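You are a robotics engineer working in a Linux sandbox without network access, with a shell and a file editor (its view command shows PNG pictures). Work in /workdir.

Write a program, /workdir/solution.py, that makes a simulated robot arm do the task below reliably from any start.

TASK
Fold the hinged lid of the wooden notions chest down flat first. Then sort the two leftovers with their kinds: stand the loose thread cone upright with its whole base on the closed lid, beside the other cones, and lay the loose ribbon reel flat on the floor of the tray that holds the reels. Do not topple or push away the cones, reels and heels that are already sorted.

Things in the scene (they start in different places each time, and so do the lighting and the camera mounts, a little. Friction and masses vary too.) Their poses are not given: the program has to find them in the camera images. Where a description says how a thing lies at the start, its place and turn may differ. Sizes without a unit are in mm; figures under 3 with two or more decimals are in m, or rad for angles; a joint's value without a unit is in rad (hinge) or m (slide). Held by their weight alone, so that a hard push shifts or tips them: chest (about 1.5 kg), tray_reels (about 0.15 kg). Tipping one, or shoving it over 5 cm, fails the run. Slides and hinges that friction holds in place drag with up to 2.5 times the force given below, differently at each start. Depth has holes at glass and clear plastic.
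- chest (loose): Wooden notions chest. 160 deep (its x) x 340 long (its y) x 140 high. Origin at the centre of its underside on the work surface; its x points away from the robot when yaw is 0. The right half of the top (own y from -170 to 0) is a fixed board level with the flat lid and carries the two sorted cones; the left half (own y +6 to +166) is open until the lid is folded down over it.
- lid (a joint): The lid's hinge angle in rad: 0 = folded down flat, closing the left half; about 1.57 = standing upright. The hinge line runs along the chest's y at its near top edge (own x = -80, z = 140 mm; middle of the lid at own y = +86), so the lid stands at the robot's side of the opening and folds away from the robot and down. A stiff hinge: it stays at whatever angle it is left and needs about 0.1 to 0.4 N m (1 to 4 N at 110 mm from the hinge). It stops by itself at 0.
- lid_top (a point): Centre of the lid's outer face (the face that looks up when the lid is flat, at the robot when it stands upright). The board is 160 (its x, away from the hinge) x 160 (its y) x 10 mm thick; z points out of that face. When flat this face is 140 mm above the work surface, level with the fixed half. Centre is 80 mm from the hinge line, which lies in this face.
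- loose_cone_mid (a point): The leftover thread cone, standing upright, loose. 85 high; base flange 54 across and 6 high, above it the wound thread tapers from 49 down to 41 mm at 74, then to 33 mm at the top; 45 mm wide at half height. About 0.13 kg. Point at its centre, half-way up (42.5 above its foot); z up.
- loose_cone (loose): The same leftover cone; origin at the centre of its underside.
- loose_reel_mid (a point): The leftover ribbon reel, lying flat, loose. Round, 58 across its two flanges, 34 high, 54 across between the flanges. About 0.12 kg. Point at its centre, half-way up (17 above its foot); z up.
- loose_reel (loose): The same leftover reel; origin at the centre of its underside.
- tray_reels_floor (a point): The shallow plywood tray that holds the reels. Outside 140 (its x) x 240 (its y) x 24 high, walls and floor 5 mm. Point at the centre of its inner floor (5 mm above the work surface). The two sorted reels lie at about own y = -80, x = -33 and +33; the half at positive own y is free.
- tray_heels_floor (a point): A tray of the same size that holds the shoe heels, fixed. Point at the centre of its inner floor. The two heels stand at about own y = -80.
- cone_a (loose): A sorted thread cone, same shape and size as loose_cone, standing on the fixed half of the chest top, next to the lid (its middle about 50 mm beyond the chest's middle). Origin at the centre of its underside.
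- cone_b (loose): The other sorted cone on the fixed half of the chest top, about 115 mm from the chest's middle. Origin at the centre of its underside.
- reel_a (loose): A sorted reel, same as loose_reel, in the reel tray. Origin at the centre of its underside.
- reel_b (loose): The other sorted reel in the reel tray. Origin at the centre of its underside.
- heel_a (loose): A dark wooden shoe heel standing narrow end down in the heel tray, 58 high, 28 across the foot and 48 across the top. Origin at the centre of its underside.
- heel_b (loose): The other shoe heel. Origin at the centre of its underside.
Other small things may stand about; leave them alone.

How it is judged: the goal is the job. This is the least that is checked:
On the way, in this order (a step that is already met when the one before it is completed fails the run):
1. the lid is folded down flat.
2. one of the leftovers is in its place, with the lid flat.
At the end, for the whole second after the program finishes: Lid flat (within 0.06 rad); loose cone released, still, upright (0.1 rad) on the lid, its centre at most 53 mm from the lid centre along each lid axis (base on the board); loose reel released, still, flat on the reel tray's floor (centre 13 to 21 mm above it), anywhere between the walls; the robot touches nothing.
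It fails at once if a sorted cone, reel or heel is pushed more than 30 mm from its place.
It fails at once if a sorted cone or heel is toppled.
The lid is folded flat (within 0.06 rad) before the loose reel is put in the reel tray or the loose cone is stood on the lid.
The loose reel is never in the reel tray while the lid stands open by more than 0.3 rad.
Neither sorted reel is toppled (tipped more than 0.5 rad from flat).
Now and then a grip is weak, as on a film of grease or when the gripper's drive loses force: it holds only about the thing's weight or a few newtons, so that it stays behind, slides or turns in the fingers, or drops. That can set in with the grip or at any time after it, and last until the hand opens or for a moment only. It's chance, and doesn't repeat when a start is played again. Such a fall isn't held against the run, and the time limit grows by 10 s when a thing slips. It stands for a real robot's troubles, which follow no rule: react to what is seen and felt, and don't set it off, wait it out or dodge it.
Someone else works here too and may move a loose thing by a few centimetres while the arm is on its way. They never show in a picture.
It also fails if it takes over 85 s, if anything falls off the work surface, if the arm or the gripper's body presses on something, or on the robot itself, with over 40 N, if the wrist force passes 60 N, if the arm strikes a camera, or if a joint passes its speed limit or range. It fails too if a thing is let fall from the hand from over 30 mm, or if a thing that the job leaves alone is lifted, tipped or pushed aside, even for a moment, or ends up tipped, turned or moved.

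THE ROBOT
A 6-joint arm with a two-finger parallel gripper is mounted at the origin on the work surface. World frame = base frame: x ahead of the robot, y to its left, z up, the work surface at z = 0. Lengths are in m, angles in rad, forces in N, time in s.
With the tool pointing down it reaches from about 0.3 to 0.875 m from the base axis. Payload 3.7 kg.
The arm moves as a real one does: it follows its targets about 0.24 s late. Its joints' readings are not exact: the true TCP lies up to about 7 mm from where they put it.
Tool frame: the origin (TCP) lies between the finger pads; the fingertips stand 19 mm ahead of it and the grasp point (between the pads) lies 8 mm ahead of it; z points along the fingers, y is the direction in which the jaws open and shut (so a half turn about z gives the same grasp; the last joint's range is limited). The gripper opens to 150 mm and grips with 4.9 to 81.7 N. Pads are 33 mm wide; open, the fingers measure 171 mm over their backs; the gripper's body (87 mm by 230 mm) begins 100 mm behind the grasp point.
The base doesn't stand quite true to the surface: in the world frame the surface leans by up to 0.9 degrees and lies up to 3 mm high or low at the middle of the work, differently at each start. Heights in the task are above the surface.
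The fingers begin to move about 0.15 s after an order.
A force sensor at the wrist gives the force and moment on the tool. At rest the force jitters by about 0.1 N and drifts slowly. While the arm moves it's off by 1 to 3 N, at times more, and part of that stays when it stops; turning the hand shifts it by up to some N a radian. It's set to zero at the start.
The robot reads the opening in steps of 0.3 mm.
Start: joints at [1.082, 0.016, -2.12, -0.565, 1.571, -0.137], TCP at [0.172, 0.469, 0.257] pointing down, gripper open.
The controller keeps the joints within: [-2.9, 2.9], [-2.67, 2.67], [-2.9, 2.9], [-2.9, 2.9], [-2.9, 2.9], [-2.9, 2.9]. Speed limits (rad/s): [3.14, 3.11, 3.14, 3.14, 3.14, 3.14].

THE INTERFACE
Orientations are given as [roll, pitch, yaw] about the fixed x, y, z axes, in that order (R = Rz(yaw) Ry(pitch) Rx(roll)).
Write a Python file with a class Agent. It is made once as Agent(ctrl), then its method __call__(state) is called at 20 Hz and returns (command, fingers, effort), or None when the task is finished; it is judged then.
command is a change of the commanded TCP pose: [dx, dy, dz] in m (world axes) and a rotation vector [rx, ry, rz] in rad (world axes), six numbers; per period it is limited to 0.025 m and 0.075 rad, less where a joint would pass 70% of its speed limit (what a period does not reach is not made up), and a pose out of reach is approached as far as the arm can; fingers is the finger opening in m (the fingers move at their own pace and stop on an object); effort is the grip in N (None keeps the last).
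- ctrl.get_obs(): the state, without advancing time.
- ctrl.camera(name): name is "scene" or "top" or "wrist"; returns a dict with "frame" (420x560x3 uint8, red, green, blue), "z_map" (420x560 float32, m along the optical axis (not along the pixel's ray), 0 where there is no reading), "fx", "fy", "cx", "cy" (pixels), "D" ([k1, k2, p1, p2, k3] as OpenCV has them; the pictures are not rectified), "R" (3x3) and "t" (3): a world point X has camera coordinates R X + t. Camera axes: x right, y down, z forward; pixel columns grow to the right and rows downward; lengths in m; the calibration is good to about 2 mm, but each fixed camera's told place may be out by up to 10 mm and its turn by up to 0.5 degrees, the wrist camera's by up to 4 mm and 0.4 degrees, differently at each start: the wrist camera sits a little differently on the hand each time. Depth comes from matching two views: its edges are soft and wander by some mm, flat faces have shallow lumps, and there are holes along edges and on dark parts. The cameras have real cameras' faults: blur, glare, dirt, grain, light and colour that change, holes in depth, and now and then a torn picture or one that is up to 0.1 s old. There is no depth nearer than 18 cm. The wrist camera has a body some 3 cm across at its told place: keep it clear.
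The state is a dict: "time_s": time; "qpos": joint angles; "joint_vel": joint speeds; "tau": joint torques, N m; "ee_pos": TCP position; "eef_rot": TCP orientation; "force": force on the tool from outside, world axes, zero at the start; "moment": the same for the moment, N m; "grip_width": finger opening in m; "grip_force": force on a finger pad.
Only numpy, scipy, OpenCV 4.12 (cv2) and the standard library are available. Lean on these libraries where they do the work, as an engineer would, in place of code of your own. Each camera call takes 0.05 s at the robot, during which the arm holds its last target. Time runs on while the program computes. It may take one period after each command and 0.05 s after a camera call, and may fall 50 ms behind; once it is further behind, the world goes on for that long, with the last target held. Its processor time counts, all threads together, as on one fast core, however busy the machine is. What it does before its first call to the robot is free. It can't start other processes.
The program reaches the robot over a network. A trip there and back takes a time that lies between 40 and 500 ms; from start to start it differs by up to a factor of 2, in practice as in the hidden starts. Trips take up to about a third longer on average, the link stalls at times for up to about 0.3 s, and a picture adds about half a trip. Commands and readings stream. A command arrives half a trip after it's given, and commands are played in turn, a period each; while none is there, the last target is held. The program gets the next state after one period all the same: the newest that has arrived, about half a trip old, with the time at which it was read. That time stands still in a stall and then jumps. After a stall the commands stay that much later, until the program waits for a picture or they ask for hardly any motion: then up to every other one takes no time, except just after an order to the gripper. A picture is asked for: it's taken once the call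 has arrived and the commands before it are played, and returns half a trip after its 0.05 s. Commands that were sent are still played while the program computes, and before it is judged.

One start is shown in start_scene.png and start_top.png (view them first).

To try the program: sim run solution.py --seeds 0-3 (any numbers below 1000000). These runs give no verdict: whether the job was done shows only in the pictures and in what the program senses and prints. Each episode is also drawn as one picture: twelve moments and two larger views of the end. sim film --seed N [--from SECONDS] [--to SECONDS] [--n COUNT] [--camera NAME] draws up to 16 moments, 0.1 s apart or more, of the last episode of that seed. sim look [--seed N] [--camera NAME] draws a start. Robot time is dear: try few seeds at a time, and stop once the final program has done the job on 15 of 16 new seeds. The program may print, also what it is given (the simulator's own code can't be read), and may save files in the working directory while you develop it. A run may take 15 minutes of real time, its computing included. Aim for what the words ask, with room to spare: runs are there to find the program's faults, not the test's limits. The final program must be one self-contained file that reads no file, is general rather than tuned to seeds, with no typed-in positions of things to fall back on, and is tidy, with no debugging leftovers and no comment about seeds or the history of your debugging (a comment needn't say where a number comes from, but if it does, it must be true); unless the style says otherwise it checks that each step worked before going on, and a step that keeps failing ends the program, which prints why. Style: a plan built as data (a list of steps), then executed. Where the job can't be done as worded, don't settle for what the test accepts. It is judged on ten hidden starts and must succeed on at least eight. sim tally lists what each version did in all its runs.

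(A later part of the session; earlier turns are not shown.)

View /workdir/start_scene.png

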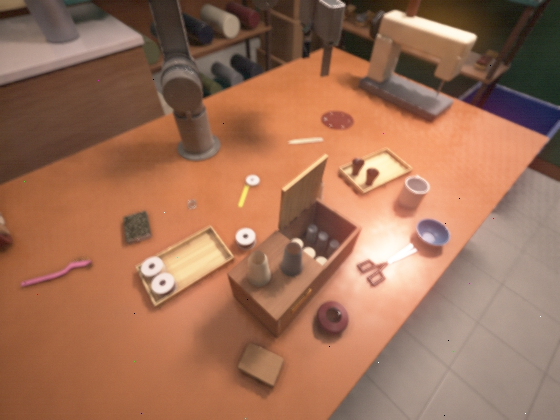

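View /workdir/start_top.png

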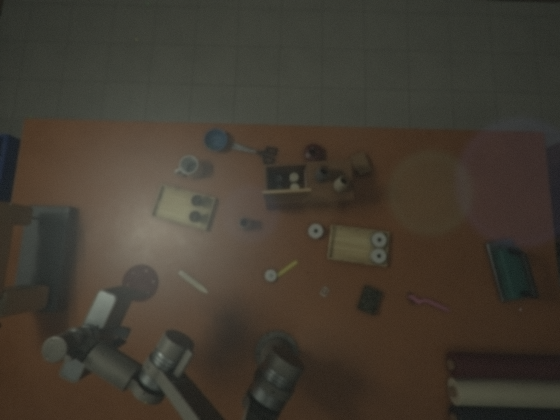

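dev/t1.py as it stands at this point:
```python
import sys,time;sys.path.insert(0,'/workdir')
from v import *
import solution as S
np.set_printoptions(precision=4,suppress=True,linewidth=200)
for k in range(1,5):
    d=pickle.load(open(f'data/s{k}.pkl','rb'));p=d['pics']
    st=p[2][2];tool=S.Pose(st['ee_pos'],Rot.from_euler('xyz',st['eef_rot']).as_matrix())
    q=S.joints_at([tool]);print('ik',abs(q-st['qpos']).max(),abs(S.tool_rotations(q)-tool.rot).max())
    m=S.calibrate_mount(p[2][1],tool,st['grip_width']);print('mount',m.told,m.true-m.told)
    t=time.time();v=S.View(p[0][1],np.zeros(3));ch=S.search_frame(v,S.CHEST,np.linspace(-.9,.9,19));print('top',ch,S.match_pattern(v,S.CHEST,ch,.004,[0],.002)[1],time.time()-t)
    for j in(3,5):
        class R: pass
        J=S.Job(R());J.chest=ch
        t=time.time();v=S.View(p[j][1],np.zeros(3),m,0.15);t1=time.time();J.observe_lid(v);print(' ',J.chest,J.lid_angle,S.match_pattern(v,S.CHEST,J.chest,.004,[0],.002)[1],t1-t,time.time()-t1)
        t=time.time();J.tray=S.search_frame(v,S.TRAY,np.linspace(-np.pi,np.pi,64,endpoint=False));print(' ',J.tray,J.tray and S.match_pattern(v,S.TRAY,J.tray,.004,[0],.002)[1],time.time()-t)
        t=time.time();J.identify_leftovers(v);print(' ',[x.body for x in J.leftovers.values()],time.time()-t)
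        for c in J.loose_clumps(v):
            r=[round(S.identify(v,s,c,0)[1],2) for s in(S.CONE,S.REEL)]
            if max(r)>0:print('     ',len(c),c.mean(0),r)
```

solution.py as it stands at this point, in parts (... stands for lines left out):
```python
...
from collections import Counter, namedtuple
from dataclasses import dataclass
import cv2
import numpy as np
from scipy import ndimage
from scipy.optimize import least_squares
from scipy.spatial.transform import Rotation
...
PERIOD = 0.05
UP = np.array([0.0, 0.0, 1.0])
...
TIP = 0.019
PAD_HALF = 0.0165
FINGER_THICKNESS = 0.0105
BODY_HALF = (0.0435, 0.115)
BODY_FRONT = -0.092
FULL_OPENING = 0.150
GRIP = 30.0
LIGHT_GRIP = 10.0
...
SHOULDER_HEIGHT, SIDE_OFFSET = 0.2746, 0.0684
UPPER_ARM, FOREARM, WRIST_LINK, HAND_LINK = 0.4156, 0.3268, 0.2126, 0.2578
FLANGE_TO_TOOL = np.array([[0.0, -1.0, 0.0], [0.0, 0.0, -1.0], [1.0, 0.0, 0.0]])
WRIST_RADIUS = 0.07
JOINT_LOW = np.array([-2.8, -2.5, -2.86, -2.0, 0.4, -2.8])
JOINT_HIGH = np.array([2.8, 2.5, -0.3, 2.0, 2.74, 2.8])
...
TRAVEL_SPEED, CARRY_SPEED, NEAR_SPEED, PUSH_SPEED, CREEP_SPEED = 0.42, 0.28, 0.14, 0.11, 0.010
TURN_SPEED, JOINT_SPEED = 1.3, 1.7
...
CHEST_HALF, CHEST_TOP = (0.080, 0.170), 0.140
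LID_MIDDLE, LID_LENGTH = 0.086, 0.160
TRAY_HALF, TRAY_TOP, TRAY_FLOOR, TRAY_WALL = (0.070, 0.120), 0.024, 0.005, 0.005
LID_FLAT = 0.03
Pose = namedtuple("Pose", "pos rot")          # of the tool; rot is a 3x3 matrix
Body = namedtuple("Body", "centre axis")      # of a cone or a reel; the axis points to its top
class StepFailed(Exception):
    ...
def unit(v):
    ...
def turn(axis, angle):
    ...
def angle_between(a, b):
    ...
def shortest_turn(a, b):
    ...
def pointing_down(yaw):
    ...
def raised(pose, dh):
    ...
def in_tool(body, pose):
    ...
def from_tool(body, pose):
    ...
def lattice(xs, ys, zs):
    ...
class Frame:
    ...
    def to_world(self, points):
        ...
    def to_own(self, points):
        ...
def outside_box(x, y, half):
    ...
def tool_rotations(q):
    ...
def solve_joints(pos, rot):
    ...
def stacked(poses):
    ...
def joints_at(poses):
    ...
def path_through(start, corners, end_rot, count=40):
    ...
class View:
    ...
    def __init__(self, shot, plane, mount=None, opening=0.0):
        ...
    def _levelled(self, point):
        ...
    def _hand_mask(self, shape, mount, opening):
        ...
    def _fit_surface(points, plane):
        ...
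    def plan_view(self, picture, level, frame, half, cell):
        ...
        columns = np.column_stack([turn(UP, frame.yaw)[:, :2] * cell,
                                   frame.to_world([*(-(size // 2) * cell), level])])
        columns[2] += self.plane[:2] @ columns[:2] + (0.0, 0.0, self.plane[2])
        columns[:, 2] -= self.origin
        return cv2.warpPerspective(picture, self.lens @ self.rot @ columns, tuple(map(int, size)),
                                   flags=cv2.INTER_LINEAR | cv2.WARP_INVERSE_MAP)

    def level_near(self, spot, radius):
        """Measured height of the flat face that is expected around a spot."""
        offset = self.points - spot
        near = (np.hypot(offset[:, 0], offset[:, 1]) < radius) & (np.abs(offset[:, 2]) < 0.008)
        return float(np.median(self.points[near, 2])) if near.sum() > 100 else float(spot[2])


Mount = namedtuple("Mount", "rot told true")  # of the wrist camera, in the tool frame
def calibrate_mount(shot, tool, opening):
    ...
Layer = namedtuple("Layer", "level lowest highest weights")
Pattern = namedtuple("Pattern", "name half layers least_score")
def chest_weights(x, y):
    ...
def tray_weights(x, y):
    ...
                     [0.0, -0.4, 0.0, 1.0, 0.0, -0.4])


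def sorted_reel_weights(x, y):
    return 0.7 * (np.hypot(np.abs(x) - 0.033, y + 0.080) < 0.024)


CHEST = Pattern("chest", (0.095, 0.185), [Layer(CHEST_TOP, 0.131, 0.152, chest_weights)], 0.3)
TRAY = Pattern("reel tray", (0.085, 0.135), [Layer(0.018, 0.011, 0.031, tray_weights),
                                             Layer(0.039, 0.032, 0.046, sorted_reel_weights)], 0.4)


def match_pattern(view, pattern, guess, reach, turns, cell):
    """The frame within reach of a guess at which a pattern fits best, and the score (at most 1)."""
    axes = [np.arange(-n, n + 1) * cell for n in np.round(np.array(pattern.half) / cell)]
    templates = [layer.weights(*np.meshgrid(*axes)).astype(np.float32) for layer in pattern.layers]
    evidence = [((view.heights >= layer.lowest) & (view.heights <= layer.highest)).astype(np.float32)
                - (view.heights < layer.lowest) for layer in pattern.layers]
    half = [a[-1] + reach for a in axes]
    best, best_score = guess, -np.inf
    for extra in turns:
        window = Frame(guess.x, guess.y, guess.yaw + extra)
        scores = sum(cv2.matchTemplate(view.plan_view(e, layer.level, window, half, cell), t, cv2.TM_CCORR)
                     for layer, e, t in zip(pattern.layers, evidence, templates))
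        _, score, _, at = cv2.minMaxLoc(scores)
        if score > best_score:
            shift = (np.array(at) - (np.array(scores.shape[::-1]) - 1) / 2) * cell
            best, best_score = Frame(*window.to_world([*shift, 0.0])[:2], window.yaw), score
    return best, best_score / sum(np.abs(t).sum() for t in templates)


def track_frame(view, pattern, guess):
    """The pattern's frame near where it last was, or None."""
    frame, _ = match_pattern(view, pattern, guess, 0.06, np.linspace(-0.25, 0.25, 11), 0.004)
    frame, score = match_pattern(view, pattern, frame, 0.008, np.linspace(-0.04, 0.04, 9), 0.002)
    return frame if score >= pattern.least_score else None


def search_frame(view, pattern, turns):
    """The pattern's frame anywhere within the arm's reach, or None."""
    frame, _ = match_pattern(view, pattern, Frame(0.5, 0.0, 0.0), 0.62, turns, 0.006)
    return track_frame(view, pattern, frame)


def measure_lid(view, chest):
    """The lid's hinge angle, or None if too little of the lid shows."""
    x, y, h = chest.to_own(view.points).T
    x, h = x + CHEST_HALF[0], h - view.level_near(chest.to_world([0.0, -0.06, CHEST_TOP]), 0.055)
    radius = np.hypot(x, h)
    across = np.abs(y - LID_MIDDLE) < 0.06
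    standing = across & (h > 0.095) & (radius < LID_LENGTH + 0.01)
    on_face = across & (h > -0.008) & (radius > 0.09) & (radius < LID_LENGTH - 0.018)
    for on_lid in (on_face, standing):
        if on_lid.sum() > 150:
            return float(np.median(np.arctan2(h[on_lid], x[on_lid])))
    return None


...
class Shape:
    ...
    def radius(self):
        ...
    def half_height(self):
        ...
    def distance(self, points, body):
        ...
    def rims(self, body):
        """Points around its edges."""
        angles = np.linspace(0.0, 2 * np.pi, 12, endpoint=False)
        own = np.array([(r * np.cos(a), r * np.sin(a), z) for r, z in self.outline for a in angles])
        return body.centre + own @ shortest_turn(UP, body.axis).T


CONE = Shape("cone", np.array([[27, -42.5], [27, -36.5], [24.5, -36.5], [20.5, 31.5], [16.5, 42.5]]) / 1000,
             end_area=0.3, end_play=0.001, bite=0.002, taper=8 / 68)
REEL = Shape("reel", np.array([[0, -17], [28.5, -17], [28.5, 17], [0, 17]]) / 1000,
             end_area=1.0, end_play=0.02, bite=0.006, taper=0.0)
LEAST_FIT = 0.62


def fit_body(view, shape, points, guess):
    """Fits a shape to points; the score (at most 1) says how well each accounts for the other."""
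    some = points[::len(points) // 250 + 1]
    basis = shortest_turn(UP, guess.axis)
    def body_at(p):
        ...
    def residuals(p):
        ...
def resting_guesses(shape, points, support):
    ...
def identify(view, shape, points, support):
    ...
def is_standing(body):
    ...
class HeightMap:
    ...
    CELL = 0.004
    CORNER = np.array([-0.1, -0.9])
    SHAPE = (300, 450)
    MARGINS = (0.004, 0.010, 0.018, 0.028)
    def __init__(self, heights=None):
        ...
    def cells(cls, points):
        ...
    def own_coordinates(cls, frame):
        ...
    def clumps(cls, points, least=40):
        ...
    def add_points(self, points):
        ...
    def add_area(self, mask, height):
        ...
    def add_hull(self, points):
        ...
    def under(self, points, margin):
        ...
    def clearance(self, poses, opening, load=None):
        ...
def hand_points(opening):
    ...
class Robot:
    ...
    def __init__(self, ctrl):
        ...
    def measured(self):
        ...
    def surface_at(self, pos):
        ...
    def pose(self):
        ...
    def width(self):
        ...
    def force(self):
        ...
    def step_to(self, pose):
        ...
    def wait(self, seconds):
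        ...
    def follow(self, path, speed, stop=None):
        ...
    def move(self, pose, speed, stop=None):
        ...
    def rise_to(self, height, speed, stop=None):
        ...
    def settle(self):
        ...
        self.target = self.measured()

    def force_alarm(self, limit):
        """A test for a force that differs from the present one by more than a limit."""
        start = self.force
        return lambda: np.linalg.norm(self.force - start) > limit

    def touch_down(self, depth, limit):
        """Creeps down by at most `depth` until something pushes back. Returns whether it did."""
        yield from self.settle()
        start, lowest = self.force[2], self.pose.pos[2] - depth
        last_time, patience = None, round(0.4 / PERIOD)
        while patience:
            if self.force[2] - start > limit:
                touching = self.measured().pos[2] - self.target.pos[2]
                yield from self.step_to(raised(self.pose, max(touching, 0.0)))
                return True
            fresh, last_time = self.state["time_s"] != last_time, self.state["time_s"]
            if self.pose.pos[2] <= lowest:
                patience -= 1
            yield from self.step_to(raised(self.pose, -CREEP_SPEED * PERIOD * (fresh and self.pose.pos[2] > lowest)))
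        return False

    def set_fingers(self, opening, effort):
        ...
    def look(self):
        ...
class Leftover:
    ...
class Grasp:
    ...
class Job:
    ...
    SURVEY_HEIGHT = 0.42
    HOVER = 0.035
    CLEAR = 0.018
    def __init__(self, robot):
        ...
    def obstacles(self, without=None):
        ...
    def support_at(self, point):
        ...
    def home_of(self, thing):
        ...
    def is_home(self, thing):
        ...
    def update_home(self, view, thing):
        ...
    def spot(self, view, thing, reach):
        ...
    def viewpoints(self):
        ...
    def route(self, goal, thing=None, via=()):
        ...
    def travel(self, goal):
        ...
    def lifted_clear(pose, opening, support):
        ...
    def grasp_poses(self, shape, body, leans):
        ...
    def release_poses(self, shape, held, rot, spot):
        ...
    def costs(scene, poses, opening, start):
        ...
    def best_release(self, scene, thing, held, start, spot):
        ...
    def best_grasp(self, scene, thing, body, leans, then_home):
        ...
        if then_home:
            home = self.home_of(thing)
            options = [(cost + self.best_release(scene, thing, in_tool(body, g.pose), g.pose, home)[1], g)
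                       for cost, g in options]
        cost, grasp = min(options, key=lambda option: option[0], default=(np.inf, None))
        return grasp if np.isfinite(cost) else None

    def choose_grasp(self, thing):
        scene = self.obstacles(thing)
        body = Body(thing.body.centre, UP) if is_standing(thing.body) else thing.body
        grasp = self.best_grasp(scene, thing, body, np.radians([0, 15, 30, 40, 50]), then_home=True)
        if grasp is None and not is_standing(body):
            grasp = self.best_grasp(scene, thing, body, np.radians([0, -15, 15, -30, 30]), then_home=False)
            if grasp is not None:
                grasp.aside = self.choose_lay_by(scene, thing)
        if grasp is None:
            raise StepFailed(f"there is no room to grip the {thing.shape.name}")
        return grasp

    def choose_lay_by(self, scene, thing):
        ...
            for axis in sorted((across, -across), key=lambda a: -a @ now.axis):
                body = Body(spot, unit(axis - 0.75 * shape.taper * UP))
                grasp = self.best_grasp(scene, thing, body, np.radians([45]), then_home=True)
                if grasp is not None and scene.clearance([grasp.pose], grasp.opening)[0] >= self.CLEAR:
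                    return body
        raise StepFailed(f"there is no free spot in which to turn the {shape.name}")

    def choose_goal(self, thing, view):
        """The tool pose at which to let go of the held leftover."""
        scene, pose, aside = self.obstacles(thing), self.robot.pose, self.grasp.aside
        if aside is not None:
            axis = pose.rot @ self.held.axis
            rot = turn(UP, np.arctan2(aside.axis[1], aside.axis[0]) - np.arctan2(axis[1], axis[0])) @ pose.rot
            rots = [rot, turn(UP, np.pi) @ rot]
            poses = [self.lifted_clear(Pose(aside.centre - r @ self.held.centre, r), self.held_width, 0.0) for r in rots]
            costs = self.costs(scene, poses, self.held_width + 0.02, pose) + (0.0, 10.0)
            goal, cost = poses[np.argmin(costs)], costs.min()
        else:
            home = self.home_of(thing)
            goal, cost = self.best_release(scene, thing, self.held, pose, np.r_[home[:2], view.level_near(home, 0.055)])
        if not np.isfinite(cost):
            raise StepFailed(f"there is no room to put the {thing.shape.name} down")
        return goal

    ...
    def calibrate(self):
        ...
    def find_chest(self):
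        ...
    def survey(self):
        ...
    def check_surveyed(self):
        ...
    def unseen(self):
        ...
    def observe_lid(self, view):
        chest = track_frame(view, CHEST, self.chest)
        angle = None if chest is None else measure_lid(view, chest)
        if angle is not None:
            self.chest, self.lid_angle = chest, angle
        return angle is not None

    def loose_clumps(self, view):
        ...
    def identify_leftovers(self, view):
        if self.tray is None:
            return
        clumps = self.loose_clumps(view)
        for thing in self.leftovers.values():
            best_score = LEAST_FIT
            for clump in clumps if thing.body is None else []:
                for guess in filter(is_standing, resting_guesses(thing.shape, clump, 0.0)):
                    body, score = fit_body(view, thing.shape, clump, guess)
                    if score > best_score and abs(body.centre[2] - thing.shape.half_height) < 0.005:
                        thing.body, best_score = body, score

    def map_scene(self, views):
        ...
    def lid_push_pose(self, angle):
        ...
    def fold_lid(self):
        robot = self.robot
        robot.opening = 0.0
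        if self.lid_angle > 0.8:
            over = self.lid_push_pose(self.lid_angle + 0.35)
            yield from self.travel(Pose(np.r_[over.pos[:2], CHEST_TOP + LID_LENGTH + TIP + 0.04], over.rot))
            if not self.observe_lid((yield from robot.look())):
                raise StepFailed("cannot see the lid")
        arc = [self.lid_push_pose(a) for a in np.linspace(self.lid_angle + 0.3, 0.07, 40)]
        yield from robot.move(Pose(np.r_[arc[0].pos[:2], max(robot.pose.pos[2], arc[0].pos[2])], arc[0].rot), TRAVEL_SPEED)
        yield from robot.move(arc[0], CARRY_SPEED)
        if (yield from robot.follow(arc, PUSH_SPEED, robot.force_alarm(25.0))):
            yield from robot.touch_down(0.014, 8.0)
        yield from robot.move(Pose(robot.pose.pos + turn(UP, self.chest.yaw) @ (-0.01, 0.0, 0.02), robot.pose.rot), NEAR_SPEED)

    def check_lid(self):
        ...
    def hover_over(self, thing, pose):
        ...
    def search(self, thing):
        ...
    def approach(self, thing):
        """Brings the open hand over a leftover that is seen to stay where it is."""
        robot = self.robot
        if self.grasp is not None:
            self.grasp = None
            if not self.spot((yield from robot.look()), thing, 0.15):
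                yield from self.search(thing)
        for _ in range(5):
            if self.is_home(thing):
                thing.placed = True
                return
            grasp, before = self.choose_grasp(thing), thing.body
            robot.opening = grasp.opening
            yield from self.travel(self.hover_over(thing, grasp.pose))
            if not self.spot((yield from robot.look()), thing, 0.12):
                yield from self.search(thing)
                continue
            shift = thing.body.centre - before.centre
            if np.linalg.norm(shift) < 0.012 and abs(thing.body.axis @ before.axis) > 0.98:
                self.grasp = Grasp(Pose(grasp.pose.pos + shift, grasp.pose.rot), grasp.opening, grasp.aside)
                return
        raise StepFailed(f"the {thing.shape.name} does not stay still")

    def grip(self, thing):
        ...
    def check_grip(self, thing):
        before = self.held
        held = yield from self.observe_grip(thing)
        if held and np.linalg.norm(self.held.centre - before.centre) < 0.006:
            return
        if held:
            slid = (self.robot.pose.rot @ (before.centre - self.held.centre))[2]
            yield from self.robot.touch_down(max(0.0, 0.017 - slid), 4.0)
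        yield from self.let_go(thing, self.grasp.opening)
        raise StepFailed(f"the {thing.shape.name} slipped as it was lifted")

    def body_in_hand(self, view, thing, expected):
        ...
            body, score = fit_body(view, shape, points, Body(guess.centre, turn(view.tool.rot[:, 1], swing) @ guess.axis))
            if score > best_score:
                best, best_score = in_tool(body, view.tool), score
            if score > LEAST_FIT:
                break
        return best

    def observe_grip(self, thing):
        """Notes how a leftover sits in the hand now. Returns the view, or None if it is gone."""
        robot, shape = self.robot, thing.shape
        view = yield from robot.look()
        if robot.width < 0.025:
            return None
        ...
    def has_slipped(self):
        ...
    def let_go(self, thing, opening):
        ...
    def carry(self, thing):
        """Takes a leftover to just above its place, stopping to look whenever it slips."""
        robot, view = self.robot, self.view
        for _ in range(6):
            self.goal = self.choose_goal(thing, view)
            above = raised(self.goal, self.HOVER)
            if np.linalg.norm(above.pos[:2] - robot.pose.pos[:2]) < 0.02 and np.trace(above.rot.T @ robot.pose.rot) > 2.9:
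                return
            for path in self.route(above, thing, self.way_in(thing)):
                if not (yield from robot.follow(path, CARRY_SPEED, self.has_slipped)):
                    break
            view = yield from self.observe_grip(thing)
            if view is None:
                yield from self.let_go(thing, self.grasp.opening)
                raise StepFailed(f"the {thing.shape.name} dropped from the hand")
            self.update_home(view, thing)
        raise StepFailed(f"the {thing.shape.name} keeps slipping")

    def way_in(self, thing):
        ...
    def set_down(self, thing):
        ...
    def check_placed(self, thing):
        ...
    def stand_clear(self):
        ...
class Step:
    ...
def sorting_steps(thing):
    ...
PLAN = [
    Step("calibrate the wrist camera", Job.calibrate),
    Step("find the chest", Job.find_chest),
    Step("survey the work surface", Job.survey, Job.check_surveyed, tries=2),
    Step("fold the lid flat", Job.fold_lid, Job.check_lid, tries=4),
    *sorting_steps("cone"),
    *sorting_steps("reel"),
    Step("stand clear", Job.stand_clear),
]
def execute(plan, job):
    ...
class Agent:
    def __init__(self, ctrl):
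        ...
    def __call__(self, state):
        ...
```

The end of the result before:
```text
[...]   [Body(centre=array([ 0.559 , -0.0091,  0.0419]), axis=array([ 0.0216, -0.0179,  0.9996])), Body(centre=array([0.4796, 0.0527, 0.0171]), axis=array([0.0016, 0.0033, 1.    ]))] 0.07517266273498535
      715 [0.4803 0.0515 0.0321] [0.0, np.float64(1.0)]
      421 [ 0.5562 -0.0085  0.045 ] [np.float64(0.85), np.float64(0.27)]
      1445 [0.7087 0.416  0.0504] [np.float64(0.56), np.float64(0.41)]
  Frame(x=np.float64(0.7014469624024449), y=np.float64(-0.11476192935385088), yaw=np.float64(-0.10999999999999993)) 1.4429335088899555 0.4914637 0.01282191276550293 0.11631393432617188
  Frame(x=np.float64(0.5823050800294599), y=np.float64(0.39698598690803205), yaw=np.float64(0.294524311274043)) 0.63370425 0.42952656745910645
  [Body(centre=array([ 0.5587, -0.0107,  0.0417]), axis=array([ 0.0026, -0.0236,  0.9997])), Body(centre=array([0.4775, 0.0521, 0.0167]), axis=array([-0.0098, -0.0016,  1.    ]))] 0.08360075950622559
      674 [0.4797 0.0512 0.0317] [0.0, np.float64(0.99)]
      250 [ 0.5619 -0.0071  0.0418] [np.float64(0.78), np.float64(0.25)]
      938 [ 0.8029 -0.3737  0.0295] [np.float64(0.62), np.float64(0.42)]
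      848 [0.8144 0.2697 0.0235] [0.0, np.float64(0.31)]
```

```bash
cd /workdir; python3 - <<'E'
s=open('solution.py').read()
def rep(a,b):
    global s
    assert s.count(a)==1,a
    s=s.replace(a,b)
rep('''    """The frame within reach of a guess at which a pattern fits best, and the score (at most 1)."""
''','''    """The frame within reach of a guess at which a pattern fits best, and the score (at most 1).

    The score is the geometric mean over the layers, so each of them has to fit.
    """
''')
rep('''        scores = sum(cv2.matchTemplate(view.plan_view(e, layer.level, window, half, cell), t, cv2.TM_CCORR)
                     for layer, e, t in zip(pattern.layers, evidence, templates))
''','''        fits = [cv2.matchTemplate(view.plan_view(e, layer.level, window, half, cell), t, cv2.TM_CCORR)
                / np.abs(t).sum() for layer, e, t in zip(pattern.layers, evidence, templates)]
        scores = np.prod(np.maximum(fits, 0.0), axis=0)
''')
rep("return best, best_score / sum(np.abs(t).sum() for t in templates)","return best, best_score ** (1 / len(templates))")
rep("return 0.7 * (np.hypot(np.abs(x) - 0.033, y + 0.080) < 0.024)","return np.hypot(np.abs(x) - 0.033, y + 0.080) < 0.024")
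rep("chest_weights)], 0.3)","chest_weights)], 0.25)")
rep("sorted_reel_weights)], 0.4)","sorted_reel_weights)], 0.45)")
rep('''    def level_near(self''','''    def shows_whole(self, points):
        """Whether points keep clear of the picture's border."""
        pixels = (points - self.eye) @ self.rot.T @ self.lens.T
        pixels = pixels[:, :2] / pixels[:, 2:]
        return pixels.min() > 8 and np.all(pixels < np.array(self.heights.shape[::-1]) - 8)

    def level_near(self''')
rep('''        clumps = self.loose_clumps(view)
        for thing in self.leftovers.values():
            best_score = LEAST_FIT
''','''        clumps = list(filter(view.shows_whole, self.loose_clumps(view)))
        for thing in self.leftovers.values():
            best_score = SURE_FIT
''')
rep("LEAST_FIT = 0.62","LEAST_FIT, SURE_FIT = 0.62, 0.72")
open('solution.py','w').write(s)
E
cat > dev/w.py <<'E'
import sys,os,pickle,time,traceback,inspect
sys.path.insert(0,'/workdir')
import numpy as np
import solution as S
np.set_printoptions(precision=4,suppress=True,linewidth=200)
class Ctrl:
    def __init__(s,c): s.c=c; s.pics=[]
    def get_obs(s): return s.c.get_obs()
    def camera(s,n):
        p=s.c.camera(n); s.pics.append((n,p,s.c.get_obs())); return p
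A=[None]
def T(): return '%5.1f'%A[0].robot.state['time_s']
def wrap(o,n,f):
    g=getattr(o,n)
    if hasattr(g,'w'): return
    if inspect.isgeneratorfunction(g):
        def h(*a,**k):
            r=yield from g(*a,**k); print(T(),n,f(r,*a)); return r
    else:
        def h(*a,**k):
            r=g(*a,**k); m=f(r,*a)
            if m is not None: print(T(),n,m)
            return r
    h.w=1; setattr(o,n,h)
def B(b): return None if b is None else f'{b[0]} {b[1]}'
def F(f): return None if f is None else '%.3f %.3f %.2f'%(f.x,f.y,f.yaw)
wrap(S,'fit_body',lambda r,v,s,p,g: f'{s.name} n={len(p)} {B(r[0])} {r[1]:.2f}' if r[1]>0.4 else None)
wrap(S,'match_pattern',lambda r,v,p,g,re,t,c: f'{p.name} {F(r[0])} {r[1]:.2f}' if c<0.003 else None)
wrap(S,'measure_lid',lambda r,*a: str(r))
wrap(S.Robot,'touch_down',lambda r,s,*a: f'{r} at {s.pose.pos}')
wrap(S.Job,'observe_grip',lambda r,s,*a: f'{B(s.held)} w={s.robot.width:.4f} f={s.robot.state["grip_force"]:.1f}')
wrap(S.Job,'choose_grasp',lambda r,s,*a: f'{r.pose.pos} x={r.pose.rot[:,0]} z={r.pose.rot[:,2]} {r.opening:.3f} aside={B(r.aside)}')
wrap(S.Job,'choose_goal',lambda r,s,*a: f'{r.pos} x={r.rot[:,0]} z={r.rot[:,2]}')
def named(st):
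    g=st.action
    def h(*a):
        print(T(),'==',st.name); yield from g(*a)
    h.w=1
    if not hasattr(g,'w'): st.action=h
class Agent(S.Agent):
    def __init__(s,c):
        for st in S.PLAN: named(st)
        s.c=Ctrl(c); super().__init__(s.c); s.log=[]; A[0]=s
    def __call__(s,st):
        try: r=super().__call__(st)
        except Exception: print(traceback.format_exc()); r=None
        s.log.append((st,s.robot.target.pos.copy(),s.robot.opening))
        if r is None:
            n='/workdir/dev/data/r%d.pkl'%(time.time()*100%1e7)
            pickle.dump({'log':s.log,'pics':s.c.pics},open(n,'wb')); print('saved',n)
        return r
E
cd dev; python3 t1.py | grep -A1 "^  Frame" | grep -v Body | cut -c1-150; cd ..; sim run dev/w.py --seeds 1
```

```text
  Frame(x=np.float64(0.6610783939531436), y=np.float64(0.018434811228847974), yaw=np.float64(0.15000000000000002)) 1.456075967550172 0.369344532489776
  Frame(x=np.float64(0.53), y=np.float64(0.444), yaw=np.float64(-0.010000000000000002)) 0.7922013802600866 0.39104127883911133
--
  Frame(x=np.float64(0.6612980542586752), y=np.float64(0.016446105809860907), yaw=np.float64(0.15000000000000002)) 1.4608627959250322 0.53863310813903
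  Frame(x=np.float64(0.53), y=np.float64(0.444), yaw=np.float64(-0.010000000000000002)) 0.8507428905852505 0.42751455307006836
--
  Frame(x=np.float64(0.61976001599968), y=np.float64(-2.3999200010667993e-06), yaw=np.float64(0.03)) 1.585440393343271 0.39285534620285034 0.017554283
  Frame(x=np.float64(0.38977704625129034), y=np.float64(0.3695982960822599), yaw=np.float64(0.23634954084936233)) 0.7144595922278542 0.447961330413818
--
  Frame(x=np.float64(0.61776251547889), y=np.float64(-0.00010235825854242346), yaw=np.float64(0.05)) 1.4748694050224602 0.47377556562423706 0.01621508
  None None 0.43941330909729004
--
  Frame(x=np.float64(0.661438910931424), y=np.float64(0.086454908040274), yaw=np.float64(-0.10999999999999999)) 1.4174948617363765 0.40035369992256165
  Frame(x=np.float64(0.4959866216475619), y=np.float64(-0.4485536884680011), yaw=np.float64(0.07817477042468114)) 0.5851381571561134 0.436291456222534
--
  Frame(x=np.float64(0.6614412058556297), y=np.float64(0.0864747758531775), yaw=np.float64(-0.11999999999999998)) 1.4255264139987687 0.555843830108642
  Frame(x=np.float64(0.49633884626803687), y=np.float64(-0.4525379497383075), yaw=np.float64(0.07817477042468114)) 0.7125736733878772 0.42030763626098
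--
  Frame(x=np.float64(0.7014492573266505), y=np.float64(-0.11474206154094739), yaw=np.float64(-0.11999999999999993)) 1.4459056768010838 0.3788374364376
  Frame(x=np.float64(0.4847341291393554), y=np.float64(-0.40479989277032447), yaw=np.float64(-0.1963495408493623)) 0.857834666648418 0.456744670867919
--
  Frame(x=np.float64(0.7014469624024449), y=np.float64(-0.11476192935385088), yaw=np.float64(-0.10999999999999993)) 1.4429335088899555 0.4914636909961
  Frame(x=np.float64(0.48434394849532314), y=np.float64(-0.4067614633311309), yaw=np.float64(-0.1963495408493623)) 0.5155078581480235 0.44780969619750
seed 1: ran (29.9 s, 0.91 s of it while the program computed)
  peaks (forces smoothed over 0.04 s; joint_speed as a share of its limit): {'wrist_N': 16.3, 'joint_speed': 0.4}
  printed:
      0.0 == calibrate the wrist camera
      0.0 == find the chest
      0.2 match_pattern chest 0.657 0.022 0.13 0.51
      0.2 == survey the work surface
      3.0 match_pattern chest 0.659 0.018 0.14 0.39
      3.0 measure_lid 1.4471999122930796
      3.0 match_pattern reel tray 0.530 0.446 -0.01 0.89
      3.0 fit_body cone n=471 [0.508  0.0267 0.0407] [0.0264 0.0029 0.9996] 0.87
      3.0 fit_body reel n=716 [ 0.4704 -0.1536  0.0169] [ 0.0117 -0.0133  0.9998] 0.99
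      3.0 == fold the lid flat
      4.7 match_pattern chest 0.661 0.016 0.15 0.51
      4.7 measure_lid 1.4592757976894355
      9.5 touch_down True at [0.6725 0.0849 0.1585]
     11.5 match_pattern chest 0.662 0.010 0.14 0.78
     11.5 measure_lid -0.001837134889945398
     11.5 == approach the cone
     11.5 choose_grasp [0.508  0.0267 0.0577] x=[ 0.9659 -0.2588 -0.    ] z=[-0. -0. -1.] 0.104 aside=None
     13.3 fit_body cone n=926 [0.5083 0.0255 0.0421] [0.0127 0.0024 0.9999] 0.91
     13.3 == grip the cone
    15.9 s: 'grip the cone' failed: the cone is not between the fingers
     15.9 == approach the cone
     16.4 fit_body cone n=916 [0.5081 0.0256 0.0424] [ 0.0154 -0.0115  0.9998] 0.91
     16.4 choose_grasp [0.5081 0.0256 0.0594] x=[ 0.9659 -0.2588 -0.    ] z=[-0. -0. -1.] 0.104 aside=None
     16.6 fit_body cone n=909 [0.5082 0.0256 0.0423] [ 0.0162 -0.0017  0.9999] 0.92
     16.6 == grip the cone
    19.1 s: 'grip the cone' failed: the cone is not between the fingers
     19.1 == approach the cone
     19.5 fit_body cone n=921 [0.5082 0.0254 0.0423] [0.0177 0.0011 0.9998] 0.90
     19.5 choose_grasp [0.5082 0.0254 0.0593] x=[ 0.9659 -0.2588 -0.    ] z=[-0. -0. -1.] 0.104 aside=None
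     19.7 fit_body cone n=917 [0.5081 0.0256 0.0422] [ 0.0136 -0.0071  0.9999] 0.92
     19.7 == grip the cone
    22.2 s: 'grip the cone' failed: the cone is not between the fingers
     22.2 == approach the cone
     22.6 fit_body cone n=925 [0.5083 0.0255 0.0423] [0.0102 0.0007 0.9999] 0.90
     22.6 choose_grasp [0.5083 0.0255 0.0593] x=[ 0.9659 -0.2588 -0.    ] z=[-0. -0. -1.] 0.104 aside=None
     22.9 fit_body cone n=926 [0.508  0.0255 0.0422] [0.0162 0.0071 0.9998] 0.92
     22.9 == grip the cone
    25.3 s: 'grip the cone' failed: the cone is not between the fingers
     25.3 == approach the cone
     25.7 fit_body cone n=946 [0.5081 0.0255 0.0424] [ 0.011  -0.0041  0.9999] 0.89
     25.7 choose_grasp [0.5081 0.0255 0.0594] x=[ 0.9659 -0.2588 -0.    ] z=[-0. -0. -1.] 0.104 aside=None
     26.0 fit_body cone n=902 [0.5082 0.0257 0.0424] [0.0157 0.0011 0.9999] 0.89
     26.0 == grip the cone
    28.5 s: 'grip the cone' failed: the cone is not between the fingers
    Giving up: 'grip the cone' failed 5 times.
    saved /workdir/dev/data/r1633734.pkl
seed 1 drawn, picture: /workdir/pics/film_6_1.png
1 run
```

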